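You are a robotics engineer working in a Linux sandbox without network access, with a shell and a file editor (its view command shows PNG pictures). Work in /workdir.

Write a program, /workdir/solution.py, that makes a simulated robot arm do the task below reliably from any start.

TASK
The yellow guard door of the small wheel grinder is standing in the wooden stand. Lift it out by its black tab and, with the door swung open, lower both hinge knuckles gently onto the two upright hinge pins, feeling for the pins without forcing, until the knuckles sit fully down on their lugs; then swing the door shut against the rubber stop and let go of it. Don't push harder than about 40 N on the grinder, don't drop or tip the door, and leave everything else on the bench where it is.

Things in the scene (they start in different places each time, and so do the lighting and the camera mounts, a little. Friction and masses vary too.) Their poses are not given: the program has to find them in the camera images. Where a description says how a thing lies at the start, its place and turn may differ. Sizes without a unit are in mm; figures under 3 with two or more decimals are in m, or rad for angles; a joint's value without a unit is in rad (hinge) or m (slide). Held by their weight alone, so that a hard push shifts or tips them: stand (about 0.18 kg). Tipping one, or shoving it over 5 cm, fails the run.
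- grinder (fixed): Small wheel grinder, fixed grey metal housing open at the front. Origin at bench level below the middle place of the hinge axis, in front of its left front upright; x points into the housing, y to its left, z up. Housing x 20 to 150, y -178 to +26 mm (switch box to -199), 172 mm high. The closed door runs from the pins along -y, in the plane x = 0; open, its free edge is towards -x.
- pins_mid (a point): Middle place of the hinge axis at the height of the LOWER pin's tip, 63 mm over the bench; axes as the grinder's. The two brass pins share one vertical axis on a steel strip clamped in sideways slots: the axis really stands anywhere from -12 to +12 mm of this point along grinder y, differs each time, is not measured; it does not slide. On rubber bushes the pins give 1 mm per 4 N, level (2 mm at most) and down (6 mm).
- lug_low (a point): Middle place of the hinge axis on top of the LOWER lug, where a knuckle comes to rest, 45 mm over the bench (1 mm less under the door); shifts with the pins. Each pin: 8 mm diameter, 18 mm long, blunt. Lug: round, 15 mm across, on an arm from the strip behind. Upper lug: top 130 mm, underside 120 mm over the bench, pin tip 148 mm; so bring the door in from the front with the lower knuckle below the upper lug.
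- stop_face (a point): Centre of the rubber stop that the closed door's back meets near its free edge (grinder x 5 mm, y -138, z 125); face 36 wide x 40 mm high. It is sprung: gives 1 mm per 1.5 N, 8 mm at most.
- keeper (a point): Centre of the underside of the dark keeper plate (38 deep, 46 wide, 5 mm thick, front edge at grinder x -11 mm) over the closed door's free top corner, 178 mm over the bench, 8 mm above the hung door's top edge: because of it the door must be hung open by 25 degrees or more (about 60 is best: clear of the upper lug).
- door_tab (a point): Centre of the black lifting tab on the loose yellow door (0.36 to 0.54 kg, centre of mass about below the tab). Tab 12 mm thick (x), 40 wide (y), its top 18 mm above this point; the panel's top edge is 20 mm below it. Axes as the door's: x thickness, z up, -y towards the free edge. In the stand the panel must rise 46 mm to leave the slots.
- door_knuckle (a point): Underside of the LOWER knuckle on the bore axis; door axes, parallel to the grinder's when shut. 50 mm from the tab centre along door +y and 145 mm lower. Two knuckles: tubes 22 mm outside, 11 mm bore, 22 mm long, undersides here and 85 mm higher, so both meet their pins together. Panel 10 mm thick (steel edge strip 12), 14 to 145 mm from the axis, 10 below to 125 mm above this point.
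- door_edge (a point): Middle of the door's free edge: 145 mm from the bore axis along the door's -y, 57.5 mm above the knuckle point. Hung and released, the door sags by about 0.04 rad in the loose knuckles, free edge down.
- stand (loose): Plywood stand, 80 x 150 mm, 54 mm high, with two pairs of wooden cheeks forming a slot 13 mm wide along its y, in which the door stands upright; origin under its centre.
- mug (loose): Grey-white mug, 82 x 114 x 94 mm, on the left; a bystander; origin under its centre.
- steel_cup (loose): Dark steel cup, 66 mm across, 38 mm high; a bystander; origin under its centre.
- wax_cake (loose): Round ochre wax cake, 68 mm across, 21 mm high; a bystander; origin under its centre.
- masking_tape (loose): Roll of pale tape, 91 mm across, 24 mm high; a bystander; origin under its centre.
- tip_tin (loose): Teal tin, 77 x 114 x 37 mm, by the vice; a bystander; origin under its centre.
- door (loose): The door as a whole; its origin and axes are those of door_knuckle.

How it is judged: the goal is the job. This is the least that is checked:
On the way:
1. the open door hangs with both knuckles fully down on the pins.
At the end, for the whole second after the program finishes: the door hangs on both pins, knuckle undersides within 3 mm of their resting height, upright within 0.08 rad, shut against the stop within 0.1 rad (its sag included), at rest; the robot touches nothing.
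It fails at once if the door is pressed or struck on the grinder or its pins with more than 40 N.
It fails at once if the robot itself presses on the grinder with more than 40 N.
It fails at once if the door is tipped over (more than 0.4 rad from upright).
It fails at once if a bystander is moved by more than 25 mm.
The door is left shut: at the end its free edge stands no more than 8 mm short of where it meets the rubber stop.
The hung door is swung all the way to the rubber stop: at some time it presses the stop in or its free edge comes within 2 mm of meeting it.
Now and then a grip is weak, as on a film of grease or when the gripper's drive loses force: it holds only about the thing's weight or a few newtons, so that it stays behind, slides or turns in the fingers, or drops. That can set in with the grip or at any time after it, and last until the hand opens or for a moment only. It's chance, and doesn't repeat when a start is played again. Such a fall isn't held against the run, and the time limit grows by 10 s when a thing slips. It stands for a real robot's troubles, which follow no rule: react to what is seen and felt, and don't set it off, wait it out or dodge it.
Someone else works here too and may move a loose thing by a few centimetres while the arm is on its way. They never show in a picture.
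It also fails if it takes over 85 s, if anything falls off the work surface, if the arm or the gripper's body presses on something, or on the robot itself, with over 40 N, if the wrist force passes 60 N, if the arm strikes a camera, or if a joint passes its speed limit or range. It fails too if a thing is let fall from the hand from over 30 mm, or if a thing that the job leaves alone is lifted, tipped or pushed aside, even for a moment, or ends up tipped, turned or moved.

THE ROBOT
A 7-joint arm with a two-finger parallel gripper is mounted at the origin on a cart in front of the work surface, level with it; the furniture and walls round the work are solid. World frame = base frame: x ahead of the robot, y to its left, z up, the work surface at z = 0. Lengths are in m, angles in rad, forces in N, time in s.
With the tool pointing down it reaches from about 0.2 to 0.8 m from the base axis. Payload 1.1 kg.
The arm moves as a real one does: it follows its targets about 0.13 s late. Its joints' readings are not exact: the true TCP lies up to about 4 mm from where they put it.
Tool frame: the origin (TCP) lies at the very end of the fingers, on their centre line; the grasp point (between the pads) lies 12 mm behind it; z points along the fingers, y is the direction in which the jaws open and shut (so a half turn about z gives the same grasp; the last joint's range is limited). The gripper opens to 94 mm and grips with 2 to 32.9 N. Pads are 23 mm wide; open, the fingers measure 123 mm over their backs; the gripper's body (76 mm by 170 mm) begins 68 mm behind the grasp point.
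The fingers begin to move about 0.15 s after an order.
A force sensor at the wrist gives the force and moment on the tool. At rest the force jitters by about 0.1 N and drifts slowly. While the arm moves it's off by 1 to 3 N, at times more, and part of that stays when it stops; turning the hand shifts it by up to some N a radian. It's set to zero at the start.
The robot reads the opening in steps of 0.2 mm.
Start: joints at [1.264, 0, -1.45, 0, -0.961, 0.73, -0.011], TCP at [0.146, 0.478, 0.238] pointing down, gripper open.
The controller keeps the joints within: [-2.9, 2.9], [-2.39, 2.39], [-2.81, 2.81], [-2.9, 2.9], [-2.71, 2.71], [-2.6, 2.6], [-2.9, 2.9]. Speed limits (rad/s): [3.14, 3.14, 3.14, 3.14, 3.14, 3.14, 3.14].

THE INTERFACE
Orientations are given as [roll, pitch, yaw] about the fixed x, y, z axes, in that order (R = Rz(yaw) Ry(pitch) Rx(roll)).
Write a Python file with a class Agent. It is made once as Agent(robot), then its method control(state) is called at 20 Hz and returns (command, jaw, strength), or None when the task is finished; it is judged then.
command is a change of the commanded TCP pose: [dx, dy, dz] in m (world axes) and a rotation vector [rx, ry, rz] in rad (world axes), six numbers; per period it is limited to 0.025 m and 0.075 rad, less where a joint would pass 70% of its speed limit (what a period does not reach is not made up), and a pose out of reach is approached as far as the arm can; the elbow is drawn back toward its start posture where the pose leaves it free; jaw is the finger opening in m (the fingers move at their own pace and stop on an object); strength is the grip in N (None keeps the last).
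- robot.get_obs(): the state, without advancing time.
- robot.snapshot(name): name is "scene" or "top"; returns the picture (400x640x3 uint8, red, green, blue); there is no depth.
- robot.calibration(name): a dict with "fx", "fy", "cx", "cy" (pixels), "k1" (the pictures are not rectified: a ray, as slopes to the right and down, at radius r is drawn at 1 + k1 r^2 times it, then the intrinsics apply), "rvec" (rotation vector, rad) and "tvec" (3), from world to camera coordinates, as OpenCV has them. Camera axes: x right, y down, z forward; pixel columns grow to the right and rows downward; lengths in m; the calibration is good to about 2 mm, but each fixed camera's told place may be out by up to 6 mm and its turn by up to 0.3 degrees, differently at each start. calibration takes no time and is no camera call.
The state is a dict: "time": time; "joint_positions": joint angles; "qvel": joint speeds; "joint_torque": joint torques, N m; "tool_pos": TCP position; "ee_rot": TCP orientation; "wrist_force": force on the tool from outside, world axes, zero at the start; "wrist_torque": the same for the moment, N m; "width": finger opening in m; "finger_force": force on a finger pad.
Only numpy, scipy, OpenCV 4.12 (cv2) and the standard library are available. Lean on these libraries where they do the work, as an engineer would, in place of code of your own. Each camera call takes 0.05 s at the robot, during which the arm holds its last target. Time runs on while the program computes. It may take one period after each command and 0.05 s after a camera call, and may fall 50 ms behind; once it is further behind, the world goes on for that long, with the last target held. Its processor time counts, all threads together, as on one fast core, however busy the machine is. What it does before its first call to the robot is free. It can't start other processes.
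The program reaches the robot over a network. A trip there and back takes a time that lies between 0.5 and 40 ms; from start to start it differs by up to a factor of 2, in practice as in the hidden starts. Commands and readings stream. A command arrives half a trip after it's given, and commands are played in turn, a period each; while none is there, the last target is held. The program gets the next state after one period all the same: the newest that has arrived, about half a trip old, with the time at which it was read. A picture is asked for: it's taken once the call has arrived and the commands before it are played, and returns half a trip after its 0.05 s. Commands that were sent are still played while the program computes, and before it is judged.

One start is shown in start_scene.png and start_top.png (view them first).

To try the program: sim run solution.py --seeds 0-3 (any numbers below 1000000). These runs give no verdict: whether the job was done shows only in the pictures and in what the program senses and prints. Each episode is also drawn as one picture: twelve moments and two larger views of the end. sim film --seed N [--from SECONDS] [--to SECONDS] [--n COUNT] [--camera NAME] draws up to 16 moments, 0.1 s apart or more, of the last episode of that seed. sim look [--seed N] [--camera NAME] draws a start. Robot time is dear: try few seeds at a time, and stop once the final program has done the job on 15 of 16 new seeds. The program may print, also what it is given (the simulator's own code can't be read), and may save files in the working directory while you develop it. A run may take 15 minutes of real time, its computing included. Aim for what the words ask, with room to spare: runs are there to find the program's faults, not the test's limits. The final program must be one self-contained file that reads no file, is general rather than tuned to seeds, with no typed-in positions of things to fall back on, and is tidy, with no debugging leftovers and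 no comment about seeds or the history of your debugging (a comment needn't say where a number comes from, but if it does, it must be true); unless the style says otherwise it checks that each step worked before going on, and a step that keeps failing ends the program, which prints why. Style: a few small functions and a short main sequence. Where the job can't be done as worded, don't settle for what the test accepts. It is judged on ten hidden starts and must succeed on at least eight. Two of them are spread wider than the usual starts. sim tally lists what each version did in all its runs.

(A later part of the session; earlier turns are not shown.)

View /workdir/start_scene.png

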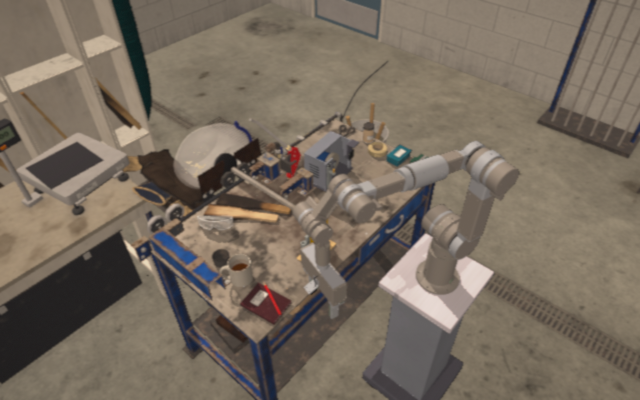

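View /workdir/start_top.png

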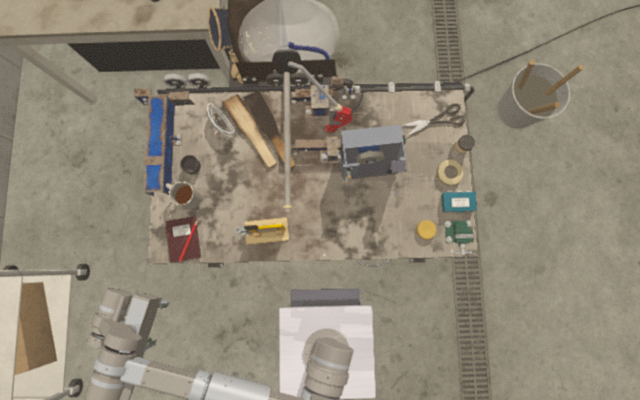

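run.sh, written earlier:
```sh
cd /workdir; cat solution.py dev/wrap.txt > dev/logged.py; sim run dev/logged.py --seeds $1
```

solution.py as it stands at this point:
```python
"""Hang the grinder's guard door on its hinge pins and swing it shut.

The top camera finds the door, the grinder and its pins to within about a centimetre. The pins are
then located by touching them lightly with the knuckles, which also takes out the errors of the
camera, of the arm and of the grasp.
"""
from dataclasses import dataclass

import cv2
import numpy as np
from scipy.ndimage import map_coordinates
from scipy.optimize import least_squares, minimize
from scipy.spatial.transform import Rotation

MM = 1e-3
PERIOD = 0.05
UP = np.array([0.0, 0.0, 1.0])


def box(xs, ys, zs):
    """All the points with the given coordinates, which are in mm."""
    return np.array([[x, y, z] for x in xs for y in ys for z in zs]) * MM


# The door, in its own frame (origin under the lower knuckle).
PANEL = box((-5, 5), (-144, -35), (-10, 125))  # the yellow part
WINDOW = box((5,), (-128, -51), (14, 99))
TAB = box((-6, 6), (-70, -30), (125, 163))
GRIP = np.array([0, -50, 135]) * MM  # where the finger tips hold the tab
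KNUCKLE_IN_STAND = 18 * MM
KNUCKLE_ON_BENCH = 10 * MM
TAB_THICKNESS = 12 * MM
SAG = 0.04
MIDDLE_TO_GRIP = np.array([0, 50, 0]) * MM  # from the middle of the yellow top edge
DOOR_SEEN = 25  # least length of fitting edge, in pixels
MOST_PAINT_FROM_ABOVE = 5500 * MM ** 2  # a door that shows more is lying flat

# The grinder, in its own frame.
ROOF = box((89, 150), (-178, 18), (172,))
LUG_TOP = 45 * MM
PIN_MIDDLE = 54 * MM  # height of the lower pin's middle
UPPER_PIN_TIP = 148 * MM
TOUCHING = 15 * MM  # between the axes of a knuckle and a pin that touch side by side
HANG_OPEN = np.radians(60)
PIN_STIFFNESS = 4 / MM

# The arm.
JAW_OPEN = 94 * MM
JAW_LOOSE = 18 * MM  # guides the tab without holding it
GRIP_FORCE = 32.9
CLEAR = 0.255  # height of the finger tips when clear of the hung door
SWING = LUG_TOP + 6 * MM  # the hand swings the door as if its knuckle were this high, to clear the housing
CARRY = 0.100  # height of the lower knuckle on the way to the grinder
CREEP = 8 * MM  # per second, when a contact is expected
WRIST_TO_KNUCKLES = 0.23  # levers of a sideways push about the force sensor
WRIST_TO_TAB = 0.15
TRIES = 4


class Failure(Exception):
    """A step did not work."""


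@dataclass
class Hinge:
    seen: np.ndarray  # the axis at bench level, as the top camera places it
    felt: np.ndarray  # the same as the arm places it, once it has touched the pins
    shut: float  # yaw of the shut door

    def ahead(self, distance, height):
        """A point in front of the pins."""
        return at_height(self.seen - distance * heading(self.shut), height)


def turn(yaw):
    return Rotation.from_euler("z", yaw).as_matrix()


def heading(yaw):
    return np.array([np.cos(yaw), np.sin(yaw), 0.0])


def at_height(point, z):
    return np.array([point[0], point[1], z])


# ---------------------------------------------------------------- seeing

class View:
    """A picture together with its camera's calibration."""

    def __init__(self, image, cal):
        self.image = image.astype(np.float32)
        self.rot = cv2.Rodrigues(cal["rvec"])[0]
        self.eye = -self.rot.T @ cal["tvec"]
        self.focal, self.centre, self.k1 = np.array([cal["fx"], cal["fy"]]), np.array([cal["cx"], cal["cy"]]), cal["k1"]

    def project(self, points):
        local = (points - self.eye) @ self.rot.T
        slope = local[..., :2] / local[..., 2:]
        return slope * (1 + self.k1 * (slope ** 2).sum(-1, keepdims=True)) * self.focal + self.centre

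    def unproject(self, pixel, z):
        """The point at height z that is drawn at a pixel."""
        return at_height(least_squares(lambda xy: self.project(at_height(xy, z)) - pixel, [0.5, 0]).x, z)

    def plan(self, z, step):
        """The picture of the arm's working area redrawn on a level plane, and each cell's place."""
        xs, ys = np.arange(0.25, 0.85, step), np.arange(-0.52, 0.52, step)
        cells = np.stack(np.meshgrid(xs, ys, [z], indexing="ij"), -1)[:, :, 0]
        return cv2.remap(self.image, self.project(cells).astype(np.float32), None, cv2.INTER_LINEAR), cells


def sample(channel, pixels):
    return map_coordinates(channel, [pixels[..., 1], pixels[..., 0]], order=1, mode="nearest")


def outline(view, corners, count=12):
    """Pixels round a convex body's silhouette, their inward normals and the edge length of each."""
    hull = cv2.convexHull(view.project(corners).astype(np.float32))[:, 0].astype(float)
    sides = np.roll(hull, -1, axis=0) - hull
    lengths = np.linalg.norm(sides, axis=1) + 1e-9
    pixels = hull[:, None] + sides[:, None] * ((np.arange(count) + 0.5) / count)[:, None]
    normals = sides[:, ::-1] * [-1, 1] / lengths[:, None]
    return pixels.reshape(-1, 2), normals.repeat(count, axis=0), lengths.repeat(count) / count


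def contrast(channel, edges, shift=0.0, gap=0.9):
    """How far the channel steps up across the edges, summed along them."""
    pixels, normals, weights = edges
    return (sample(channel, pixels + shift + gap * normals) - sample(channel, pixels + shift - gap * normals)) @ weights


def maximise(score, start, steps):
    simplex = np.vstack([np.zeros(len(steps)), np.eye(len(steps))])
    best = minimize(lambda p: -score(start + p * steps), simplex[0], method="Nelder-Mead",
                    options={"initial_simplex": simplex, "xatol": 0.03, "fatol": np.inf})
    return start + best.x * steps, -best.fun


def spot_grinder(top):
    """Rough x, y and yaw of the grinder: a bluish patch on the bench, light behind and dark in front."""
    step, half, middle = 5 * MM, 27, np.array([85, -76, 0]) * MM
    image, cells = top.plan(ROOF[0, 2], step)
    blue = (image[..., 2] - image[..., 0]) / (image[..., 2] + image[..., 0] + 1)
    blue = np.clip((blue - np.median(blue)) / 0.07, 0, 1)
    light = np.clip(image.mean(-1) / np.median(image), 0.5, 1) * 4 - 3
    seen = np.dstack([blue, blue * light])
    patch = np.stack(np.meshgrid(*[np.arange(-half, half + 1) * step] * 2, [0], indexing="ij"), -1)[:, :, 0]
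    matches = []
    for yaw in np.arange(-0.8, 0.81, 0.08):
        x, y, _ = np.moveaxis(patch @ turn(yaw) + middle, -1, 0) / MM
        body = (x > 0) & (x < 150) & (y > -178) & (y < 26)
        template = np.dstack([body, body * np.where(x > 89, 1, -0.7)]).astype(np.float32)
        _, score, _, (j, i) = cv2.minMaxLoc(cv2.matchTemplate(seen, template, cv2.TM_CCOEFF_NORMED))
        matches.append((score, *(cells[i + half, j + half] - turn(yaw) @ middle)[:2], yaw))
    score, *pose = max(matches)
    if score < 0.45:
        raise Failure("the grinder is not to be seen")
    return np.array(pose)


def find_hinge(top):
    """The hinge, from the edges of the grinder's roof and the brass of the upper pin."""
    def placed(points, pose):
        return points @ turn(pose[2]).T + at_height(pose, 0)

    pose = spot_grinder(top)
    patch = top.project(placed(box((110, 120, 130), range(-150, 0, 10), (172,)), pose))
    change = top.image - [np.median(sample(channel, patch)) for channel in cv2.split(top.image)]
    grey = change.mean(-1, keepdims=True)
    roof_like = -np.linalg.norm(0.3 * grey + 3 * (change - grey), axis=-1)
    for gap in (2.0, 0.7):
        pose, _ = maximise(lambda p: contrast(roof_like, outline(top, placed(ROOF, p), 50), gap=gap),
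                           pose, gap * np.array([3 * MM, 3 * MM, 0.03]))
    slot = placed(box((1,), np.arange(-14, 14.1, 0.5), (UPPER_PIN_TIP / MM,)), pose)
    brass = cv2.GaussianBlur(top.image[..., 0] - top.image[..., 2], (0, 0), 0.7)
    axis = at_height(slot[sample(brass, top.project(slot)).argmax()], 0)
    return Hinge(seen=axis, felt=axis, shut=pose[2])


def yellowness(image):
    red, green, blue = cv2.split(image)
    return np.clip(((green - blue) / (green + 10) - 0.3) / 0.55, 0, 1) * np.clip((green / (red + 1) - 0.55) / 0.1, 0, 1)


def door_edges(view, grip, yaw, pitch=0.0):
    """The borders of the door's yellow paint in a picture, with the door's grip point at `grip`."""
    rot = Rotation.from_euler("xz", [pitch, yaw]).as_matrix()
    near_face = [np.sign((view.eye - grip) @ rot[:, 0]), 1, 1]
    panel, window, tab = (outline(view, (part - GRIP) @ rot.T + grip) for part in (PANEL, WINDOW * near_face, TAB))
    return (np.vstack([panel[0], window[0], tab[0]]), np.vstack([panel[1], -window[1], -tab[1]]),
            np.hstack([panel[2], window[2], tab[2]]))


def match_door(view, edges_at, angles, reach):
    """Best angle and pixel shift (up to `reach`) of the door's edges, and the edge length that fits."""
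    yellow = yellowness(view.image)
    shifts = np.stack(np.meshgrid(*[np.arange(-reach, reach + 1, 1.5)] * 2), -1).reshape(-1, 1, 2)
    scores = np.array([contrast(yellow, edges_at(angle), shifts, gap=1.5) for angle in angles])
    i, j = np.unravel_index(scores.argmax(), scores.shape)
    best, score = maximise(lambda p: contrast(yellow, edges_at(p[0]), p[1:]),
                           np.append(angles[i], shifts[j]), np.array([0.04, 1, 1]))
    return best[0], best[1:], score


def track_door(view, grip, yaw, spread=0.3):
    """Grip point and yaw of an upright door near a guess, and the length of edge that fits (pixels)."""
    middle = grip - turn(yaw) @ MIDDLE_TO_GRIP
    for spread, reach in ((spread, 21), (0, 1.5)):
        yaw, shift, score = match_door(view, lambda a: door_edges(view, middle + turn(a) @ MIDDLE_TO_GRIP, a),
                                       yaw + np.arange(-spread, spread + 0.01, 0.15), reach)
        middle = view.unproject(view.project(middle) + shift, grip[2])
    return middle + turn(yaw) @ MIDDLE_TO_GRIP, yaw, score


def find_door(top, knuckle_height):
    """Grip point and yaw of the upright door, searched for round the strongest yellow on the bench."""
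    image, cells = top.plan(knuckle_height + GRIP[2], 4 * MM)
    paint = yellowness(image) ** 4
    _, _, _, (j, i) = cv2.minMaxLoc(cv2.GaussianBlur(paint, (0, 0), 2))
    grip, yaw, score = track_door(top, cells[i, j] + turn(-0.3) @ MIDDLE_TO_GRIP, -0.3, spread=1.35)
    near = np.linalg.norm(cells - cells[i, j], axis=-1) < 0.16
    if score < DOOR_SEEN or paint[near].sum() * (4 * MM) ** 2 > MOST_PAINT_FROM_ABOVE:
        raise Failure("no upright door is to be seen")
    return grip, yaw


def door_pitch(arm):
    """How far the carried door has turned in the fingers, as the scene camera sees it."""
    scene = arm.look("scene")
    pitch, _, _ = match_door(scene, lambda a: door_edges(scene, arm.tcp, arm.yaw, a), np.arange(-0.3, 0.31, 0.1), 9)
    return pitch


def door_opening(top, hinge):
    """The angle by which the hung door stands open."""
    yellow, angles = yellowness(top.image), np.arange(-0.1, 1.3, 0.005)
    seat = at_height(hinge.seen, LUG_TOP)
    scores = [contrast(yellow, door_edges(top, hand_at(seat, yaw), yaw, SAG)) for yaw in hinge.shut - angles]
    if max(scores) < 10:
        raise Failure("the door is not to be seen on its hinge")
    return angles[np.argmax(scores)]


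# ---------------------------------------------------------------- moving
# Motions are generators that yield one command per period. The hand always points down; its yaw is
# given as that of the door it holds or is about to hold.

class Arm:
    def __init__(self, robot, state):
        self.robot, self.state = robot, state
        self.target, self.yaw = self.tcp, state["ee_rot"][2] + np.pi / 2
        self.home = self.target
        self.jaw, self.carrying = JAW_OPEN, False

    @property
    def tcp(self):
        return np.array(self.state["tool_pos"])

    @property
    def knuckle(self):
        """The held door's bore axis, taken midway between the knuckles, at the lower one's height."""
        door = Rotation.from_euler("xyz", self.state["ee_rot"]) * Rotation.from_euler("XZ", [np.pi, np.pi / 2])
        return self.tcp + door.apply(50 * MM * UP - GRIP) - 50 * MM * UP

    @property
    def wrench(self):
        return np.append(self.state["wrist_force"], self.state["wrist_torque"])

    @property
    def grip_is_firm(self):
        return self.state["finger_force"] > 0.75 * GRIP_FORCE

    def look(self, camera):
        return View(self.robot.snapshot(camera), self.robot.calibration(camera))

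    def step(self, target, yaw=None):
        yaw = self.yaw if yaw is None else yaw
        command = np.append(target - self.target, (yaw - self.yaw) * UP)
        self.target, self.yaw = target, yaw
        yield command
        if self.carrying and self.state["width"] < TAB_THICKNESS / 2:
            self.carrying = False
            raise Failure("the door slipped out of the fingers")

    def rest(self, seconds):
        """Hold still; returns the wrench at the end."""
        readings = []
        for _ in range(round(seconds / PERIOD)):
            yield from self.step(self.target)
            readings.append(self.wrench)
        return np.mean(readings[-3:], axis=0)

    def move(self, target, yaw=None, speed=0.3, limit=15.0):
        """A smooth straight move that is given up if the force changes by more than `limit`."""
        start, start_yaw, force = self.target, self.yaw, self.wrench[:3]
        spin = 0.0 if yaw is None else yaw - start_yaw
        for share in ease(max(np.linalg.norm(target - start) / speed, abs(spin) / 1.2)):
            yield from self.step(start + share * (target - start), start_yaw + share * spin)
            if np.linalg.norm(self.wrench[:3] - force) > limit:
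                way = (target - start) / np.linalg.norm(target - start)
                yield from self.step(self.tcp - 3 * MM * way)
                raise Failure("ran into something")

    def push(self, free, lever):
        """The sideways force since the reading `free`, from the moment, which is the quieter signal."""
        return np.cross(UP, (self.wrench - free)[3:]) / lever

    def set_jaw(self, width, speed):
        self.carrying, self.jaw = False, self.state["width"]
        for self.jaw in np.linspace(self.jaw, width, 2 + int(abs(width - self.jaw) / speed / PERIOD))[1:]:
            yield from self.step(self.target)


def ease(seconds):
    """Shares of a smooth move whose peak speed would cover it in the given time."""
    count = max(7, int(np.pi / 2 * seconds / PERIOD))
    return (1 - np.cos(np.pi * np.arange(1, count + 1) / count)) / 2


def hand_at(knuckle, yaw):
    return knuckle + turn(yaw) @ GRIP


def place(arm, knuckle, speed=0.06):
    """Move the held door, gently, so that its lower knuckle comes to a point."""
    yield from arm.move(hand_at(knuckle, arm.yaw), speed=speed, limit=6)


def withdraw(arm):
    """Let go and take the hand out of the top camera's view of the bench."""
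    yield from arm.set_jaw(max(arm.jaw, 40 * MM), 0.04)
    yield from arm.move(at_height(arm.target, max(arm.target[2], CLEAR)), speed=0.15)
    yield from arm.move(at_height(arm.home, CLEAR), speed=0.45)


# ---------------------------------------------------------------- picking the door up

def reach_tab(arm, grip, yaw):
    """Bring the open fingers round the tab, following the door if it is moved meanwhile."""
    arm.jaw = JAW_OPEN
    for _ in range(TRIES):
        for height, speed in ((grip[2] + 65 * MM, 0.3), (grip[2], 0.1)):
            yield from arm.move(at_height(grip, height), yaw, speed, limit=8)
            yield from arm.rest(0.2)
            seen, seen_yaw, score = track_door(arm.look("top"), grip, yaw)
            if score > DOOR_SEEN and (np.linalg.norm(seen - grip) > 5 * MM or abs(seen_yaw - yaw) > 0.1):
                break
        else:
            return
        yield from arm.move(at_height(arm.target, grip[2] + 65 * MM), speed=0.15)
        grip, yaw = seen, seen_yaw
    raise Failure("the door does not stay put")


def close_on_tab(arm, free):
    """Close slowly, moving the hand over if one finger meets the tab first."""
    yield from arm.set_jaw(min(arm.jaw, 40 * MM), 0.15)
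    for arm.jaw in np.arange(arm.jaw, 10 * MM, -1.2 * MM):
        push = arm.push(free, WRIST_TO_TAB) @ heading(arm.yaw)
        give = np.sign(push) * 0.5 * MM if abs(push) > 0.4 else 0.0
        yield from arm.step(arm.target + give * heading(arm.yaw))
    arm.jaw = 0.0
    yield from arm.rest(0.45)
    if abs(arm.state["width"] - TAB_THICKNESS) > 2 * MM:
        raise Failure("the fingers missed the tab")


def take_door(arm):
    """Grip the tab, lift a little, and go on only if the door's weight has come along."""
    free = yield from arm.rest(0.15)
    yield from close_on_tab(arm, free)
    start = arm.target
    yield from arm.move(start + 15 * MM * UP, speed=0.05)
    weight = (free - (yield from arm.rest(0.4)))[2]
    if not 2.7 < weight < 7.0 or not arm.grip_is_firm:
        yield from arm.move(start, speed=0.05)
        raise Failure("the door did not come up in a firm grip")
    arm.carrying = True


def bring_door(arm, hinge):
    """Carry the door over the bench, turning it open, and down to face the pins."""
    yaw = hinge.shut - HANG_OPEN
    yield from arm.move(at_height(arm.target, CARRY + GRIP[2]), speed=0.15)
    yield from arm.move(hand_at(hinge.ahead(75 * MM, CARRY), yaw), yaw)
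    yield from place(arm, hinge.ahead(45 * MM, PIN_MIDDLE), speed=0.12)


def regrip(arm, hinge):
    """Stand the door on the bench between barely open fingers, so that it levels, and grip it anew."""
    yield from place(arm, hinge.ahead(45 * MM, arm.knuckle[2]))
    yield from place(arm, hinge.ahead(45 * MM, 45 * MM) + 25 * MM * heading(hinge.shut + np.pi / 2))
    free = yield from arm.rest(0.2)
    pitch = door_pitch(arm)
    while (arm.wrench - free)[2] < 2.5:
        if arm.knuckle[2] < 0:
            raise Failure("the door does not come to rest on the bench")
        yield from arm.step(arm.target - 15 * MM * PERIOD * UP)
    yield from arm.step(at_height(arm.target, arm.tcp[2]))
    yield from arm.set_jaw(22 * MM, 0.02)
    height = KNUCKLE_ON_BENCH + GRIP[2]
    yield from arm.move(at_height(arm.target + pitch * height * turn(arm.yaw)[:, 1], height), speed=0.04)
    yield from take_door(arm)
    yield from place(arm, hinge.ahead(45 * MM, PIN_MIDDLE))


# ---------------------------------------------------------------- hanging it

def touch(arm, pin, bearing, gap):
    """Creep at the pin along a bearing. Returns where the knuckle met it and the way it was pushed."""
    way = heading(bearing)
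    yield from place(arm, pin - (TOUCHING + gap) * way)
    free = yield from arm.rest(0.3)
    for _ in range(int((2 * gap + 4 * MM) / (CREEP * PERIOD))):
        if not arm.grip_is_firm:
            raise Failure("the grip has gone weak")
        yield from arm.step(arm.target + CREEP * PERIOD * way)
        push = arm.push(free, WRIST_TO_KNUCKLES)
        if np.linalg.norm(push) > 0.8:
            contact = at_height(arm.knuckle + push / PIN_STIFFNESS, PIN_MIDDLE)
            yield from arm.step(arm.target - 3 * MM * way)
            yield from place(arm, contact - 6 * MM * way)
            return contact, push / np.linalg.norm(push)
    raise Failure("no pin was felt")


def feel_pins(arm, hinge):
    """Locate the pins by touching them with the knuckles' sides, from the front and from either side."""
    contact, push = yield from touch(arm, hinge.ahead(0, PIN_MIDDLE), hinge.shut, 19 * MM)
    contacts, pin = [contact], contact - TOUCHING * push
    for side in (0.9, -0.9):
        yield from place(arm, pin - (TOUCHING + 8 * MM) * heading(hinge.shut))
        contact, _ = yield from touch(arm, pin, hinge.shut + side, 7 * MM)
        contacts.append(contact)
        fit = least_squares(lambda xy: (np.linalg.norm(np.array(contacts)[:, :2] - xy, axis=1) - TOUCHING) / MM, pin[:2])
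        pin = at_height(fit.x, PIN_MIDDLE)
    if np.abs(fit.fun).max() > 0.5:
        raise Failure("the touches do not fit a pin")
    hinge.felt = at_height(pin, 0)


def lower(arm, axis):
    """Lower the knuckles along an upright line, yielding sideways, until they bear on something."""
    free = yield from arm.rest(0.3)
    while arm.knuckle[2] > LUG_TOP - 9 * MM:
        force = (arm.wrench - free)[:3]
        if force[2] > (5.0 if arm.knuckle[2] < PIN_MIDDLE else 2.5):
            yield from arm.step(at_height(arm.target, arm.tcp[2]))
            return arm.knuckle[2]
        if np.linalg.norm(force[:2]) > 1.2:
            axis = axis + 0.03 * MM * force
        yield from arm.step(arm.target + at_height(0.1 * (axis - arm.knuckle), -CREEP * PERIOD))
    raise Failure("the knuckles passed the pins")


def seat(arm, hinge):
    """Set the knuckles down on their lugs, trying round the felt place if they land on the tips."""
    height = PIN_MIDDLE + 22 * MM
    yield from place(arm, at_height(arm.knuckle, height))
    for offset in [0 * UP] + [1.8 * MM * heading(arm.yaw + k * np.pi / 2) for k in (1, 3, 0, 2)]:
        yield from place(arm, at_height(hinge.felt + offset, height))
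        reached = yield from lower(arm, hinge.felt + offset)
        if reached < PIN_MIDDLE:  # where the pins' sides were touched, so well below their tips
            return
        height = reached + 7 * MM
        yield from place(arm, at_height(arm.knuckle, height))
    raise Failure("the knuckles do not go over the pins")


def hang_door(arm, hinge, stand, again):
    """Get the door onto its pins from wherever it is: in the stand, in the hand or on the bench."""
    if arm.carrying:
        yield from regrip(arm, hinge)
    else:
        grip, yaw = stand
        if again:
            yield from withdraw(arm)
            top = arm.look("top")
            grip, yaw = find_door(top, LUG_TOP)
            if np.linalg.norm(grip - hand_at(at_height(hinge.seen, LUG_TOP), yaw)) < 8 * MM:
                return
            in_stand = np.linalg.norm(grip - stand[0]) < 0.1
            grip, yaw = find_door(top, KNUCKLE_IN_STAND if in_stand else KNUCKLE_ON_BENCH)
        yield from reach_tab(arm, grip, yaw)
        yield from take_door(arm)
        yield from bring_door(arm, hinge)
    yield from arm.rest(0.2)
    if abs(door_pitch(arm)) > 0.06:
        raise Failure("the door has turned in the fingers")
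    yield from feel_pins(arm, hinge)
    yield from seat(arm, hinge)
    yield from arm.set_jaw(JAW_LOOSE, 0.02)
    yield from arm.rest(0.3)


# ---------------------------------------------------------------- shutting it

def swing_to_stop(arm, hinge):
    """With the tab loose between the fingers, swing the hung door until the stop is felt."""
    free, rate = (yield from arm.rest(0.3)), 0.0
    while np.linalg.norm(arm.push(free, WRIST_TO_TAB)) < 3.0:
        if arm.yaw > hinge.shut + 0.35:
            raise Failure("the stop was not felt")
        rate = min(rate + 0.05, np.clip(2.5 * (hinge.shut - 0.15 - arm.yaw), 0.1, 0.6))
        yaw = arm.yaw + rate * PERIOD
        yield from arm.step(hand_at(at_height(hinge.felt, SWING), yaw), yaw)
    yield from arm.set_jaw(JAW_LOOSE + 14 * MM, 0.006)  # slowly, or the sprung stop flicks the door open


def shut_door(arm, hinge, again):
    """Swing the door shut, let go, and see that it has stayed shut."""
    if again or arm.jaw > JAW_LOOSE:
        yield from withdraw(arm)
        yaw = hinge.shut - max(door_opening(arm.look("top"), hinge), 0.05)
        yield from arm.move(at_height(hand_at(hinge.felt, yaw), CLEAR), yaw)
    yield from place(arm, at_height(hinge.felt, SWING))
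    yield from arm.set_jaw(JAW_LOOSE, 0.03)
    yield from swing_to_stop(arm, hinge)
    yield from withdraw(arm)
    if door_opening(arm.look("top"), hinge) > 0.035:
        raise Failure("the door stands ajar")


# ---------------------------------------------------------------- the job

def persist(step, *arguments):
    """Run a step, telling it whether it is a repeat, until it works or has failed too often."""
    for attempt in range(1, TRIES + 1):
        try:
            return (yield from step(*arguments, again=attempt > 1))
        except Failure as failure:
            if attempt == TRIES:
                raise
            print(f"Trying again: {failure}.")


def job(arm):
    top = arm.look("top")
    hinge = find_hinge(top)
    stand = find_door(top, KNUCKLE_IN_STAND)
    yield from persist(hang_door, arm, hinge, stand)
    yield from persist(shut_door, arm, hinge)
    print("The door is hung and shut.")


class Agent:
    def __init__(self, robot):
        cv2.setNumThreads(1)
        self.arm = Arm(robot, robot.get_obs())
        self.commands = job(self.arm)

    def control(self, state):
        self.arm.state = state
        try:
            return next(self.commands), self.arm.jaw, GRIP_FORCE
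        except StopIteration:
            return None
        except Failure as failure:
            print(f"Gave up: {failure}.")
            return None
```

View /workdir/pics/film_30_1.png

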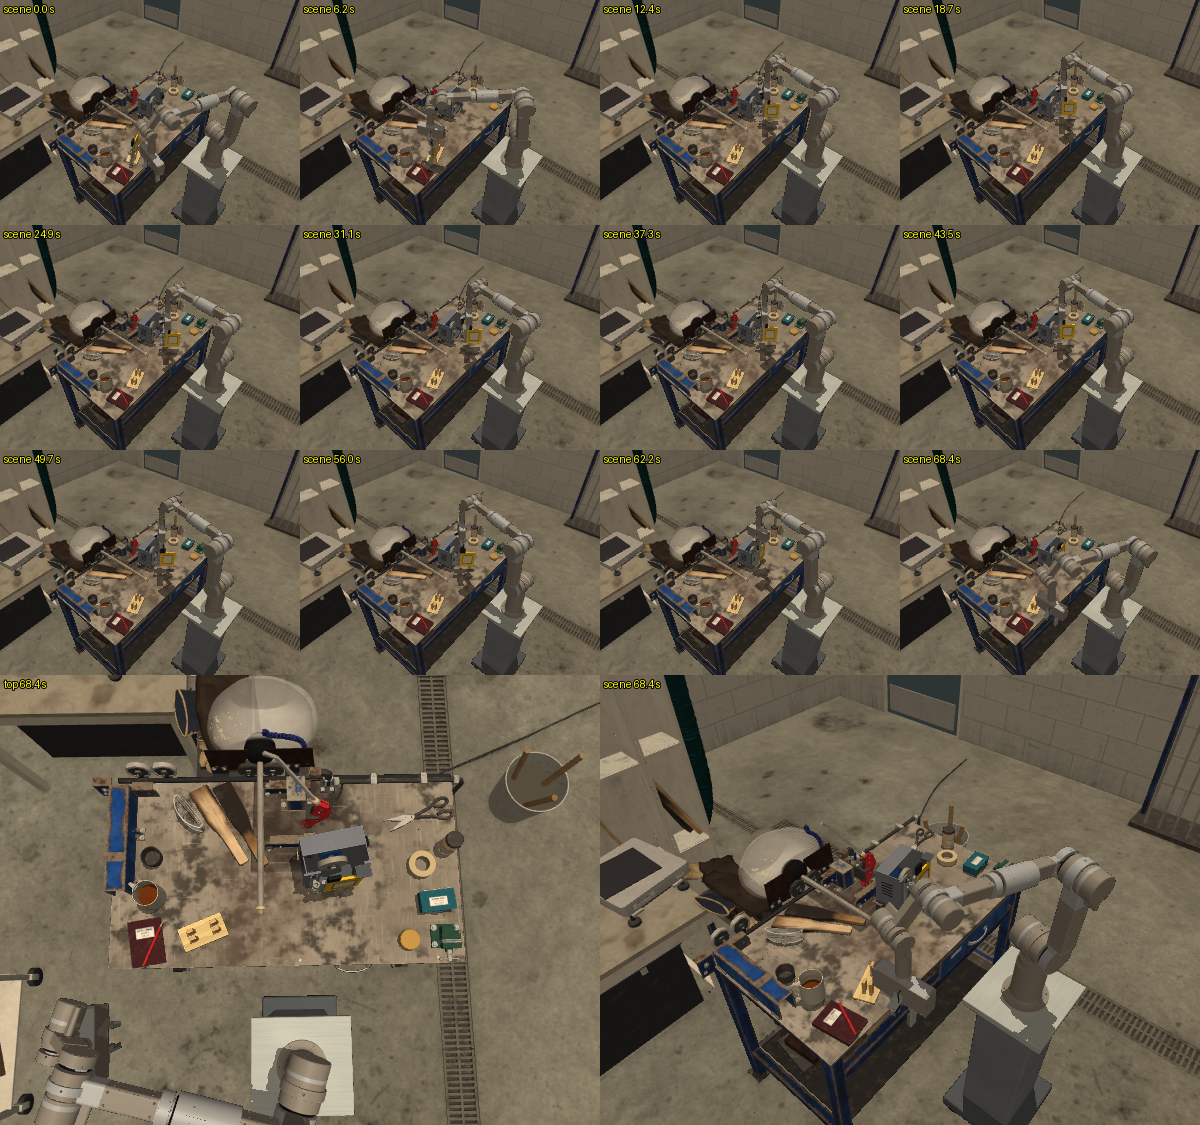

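```bash
cd /workdir; python3 - <<'E'
s=open('solution.py').read()
a=s.index('    def move('); b=s.index('    def push(')
s=s[:a]+'''    def move(self, target, yaw=None, speed=0.3, limit=15.0):
        """A smooth straight move that is given up if something resists it with more than `limit`."""
        start, start_yaw = self.target, self.yaw
        length, spin = np.linalg.norm(target - start), 0.0 if yaw is None else yaw - start_yaw
        way = (target - start) / max(length, MM)
        count = max(7, int(np.pi / 2 * max(length / speed, abs(spin) / 1.2) / PERIOD))
        for share in (1 - np.cos(np.linspace(0, np.pi, count + 1)[1:])) / 2:
            yield from self.step(start + share * (target - start), start_yaw + share * spin)
            if (self.wrench[:3] + self.load * UP) @ way < -limit:
                yield from self.step(self.tcp - 3 * MM * way)
                raise Failure("ran into something")

'''+s[b:]
a=s.index('def ease('); b=s.index('def hand_at')
s=s[:a]+s[b:]
s=s.replace('''        self.jaw, self.carrying = JAW_OPEN, False
''','''        self.jaw = JAW_OPEN
        self.load = 0.0  # the door's weight while it is carried
''').replace('if self.carrying and','if self.load and').replace('self.carrying = False','self.load = 0.0').replace('self.carrying, self.jaw = False,','self.load, self.jaw = 0.0,').replace('arm.carrying = True','arm.load = weight').replace('if arm.carrying:','if arm.load:').replace('speed=speed, limit=6','speed=speed, limit=7')
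s=s.replace('''        yield from arm.step(arm.target + at_height(0.1 * (axis - arm.knuckle), -CREEP * PERIOD))
''','''        error = axis - arm.knuckle
        error -= np.clip(error, -0.3 * MM, 0.3 * MM)  # chasing less only makes the sticky joints hunt
        yield from arm.step(arm.target + at_height(0.12 * error, -CREEP * PERIOD))
''')
a=s.index('    height = PIN_MIDDLE + 22'); b=s.index('    raise Failure("the knuckles do not go')
s=s[:a]+'''    above = PIN_MIDDLE + 22 * MM
    yield from place(arm, at_height(arm.knuckle, above))
    for offset in [0 * UP] + [1.8 * MM * heading(arm.yaw + k * np.pi / 2) for k in (1, 3, 0, 2)]:
        yield from place(arm, at_height(hinge.felt + offset, above))
        if (yield from lower(arm, hinge.felt + offset)) < PIN_MIDDLE:  # where the pins' sides were touched
            return
        yield from place(arm, at_height(arm.knuckle, above))
'''+s[b:]
open('solution.py','w').write(s)
E
sed -i 's/arm.carrying=False/arm.load=0/' dev/inj2.txt; cat solution.py dev/wrap.txt dev/inj2.txt > dev/inj.py; sim run dev/inj.py --seeds 11 | grep -v drawn; sh dev/run.sh 12-19 | grep -v drawn
```

```text
seed 11: ran (53.39 s, 1.08 s of it while the program computed)
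  peaks (forces smoothed over 0.04 s; joint_speed as a share of its limit): {'wrist_N': 7.71, 'joint_speed': 0.4}
  printed:
      track_door (array([-30.6,  38.7]), 0.58, 72)
      track_door (array([-0.7, -1.1]), 0.01, 69)
      track_door (array([-1.2, -0.6]), 0.02, 63)
      door_pitch 0.004
      feel_pins 22.2 [16.  -0.4]
      lower 25.4 63.9
      lower 30.6 45.9
    Trying again: injected loss over the pins.
      track_door (array([ 70.7, -29.2]), -0.95, 67)
      door_opening 1.045
      swing_to_stop 48.5 -0.004
      door_opening -0.015
    The door is hung and shut.
    /workdir/data/r2036.pkl
1 run
seed 12: ran (38.73 s, 1.11 s of it while the program computed)
  peaks (forces smoothed over 0.04 s; joint_speed as a share of its limit): {'wrist_N': 4.7, 'joint_speed': 0.4}
  printed:
      track_door (array([-37.1,  37.9]), 0.63, 58)
      track_door (array([0., 0.]), 0.01, 63)
      track_door (array([0.2, 0. ]), 0.0, 61)
      door_pitch 0.017
      feel_pins 21.3 [10.5 -5. ]
      lower 26.8 45.3
      swing_to_stop 34.0 -0.044
      door_opening -0.01
    The door is hung and shut.
    /workdir/data/r10093.pkl
seed 13: ran (39.18 s, 0.74 s of it while the program computed)
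  peaks (forces smoothed over 0.04 s; joint_speed as a share of its limit): {'wrist_N': 6.2, 'joint_speed': 0.36}
  printed:
      track_door (array([-35.6,  12.7]), 0.71, 55)
      track_door (array([-1.3, -0.3]), 0.03, 54)
      track_door (array([-0.9, -0.2]), 0.03, 51)
      door_pitch 0.008
      feel_pins 20.9 [ 2.2 -5.7]
      lower 26.4 44.9
      swing_to_stop 34.2 0.016
      door_opening -0.005
    The door is hung and shut.
    /workdir/data/r28113.pkl
seed 14: ran (38.82 s, 0.58 s of it while the program computed)
  peaks (forces smoothed over 0.04 s; joint_speed as a share of its limit): {'wrist_N': 5.85, 'joint_speed': 0.37}
  printed:
      track_door (array([-36.3,  35.9]), 0.65, 84)
      track_door (array([0.4, 0.2]), -0.01, 83)
      track_door (array([-0.1,  0.2]), 0.0, 79)
      door_pitch 0.014
      feel_pins 22.2 [15.4 -7.6]
      lower 27.7 45.0
      swing_to_stop 34.1 -0.129
      door_opening -0.015
    The door is hung and shut.
    /workdir/data/r11969.pkl
seed 15: ran (38.75 s, 0.78 s of it while the program computed)
  peaks (forces smoothed over 0.04 s; joint_speed as a share of its limit): {'wrist_N': 5.32, 'joint_speed': 0.37}
  printed:
      track_door (array([-24.2,   8.8]), 0.53, 42)
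      track_door (array([0., 0.]), 0.01, 40)
      track_door (array([ 0.4, -0.1]), 0.0, 39)
      door_pitch 0.016
      feel_pins 21.5 [10.6 -5.4]
      lower 26.8 46.0
      swing_to_stop 33.9 -0.054
      door_opening -0.01
    The door is hung and shut.
    /workdir/data/r21448.pkl
seed 16: ran (40.61 s, 1.44 s of it while the program computed)
  peaks (forces smoothed over 0.04 s; joint_speed as a share of its limit): {'wrist_N': 4.62, 'joint_speed': 0.37}
  printed:
      track_door (array([ 11.7, -14.3]), -0.42, 51)
      track_door (array([ 0.6, -0.5]), -0.01, 49)
      track_door (array([ 0.6, -1.5]), -0.02, 48)
      door_pitch 0.009
      feel_pins 21.5 [ 5.  -0.7]
      lower 26.9 45.7
      swing_to_stop 35.4 0.091
      door_opening -0.005
    The door is hung and shut.
    /workdir/data/r11443.pkl
seed 17: ran (51.83 s, 2.38 s of it while the program computed)
  peaks (forces smoothed over 0.04 s; joint_speed as a share of its limit): {'wrist_N': 5.52, 'joint_speed': 0.38}
  printed:
      track_door (array([-12.1,  26.2]), 0.3, 55)
      track_door (array([-0.1,  0.1]), 0.0, 51)
      track_door (array([-0.1, -0.5]), -0.0, 44)
    Trying again: the door slipped out of the fingers.
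      track_door (array([-9.2, 31.4]), 0.28, 54)
      track_door (array([-8.9, 33.5]), 0.29, 55)
      track_door (array([-2.4, -0.9]), -0.01, 47)
      track_door (array([-1.3, -0. ]), -0.02, 45)
      door_pitch 0.017
      feel_pins 33.8 [12.8 -2.6]
      lower 39.2 45.0
      swing_to_stop 46.8 -0.004
      door_opening 0.0
    The door is hung and shut.
    /workdir/data/r23511.pkl
seed 18: ran (40.12 s, 1.41 s of it while the program computed)
  peaks (forces smoothed over 0.04 s; joint_speed as a share of its limit): {'wrist_N': 5.31, 'joint_speed': 0.38}
  printed:
      track_door (array([ 4.6, -3. ]), -0.04, 64)
      track_door (array([-1. , -1.7]), -0.0, 61)
      track_door (array([-0.4, -0.7]), 0.0, 60)
      door_pitch 0.012
      feel_pins 22.7 [11.  -5.6]
      lower 28.2 44.8
      swing_to_stop 35.2 -0.069
      door_opening -0.015
    The door is hung and shut.
    /workdir/data/r28887.pkl
seed 19: ran (72.7 s, 1.52 s of it while the program computed)
  peaks (forces smoothed over 0.04 s; joint_speed as a share of its limit): {'wrist_N': 5.98, 'joint_speed': 0.37}
  printed:
      track_door (array([-5. , -8.8]), 0.05, 43)
      track_door (array([ 0. , -3.7]), -0.02, 36)
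      track_door (array([ 0.4, -0.1]), -0.0, 36)
      door_pitch 0.05
      feel_pins 21.6 [ 5.1 -9. ]
      lower 24.8 63.2
      lower 27.6 63.6
      lower 30.5 63.3
      lower 33.4 63.3
      lower 36.3 63.3
    Trying again: the knuckles do not go over the pins.
      door_pitch 0.051
      door_pitch 0.012
      feel_pins 56.4 [13.4 -5.8]
      lower 61.8 45.6
      swing_to_stop 67.9 -0.159
      door_opening -0.02
    The door is hung and shut.
    /workdir/data/r19841.pkl
8 run
```

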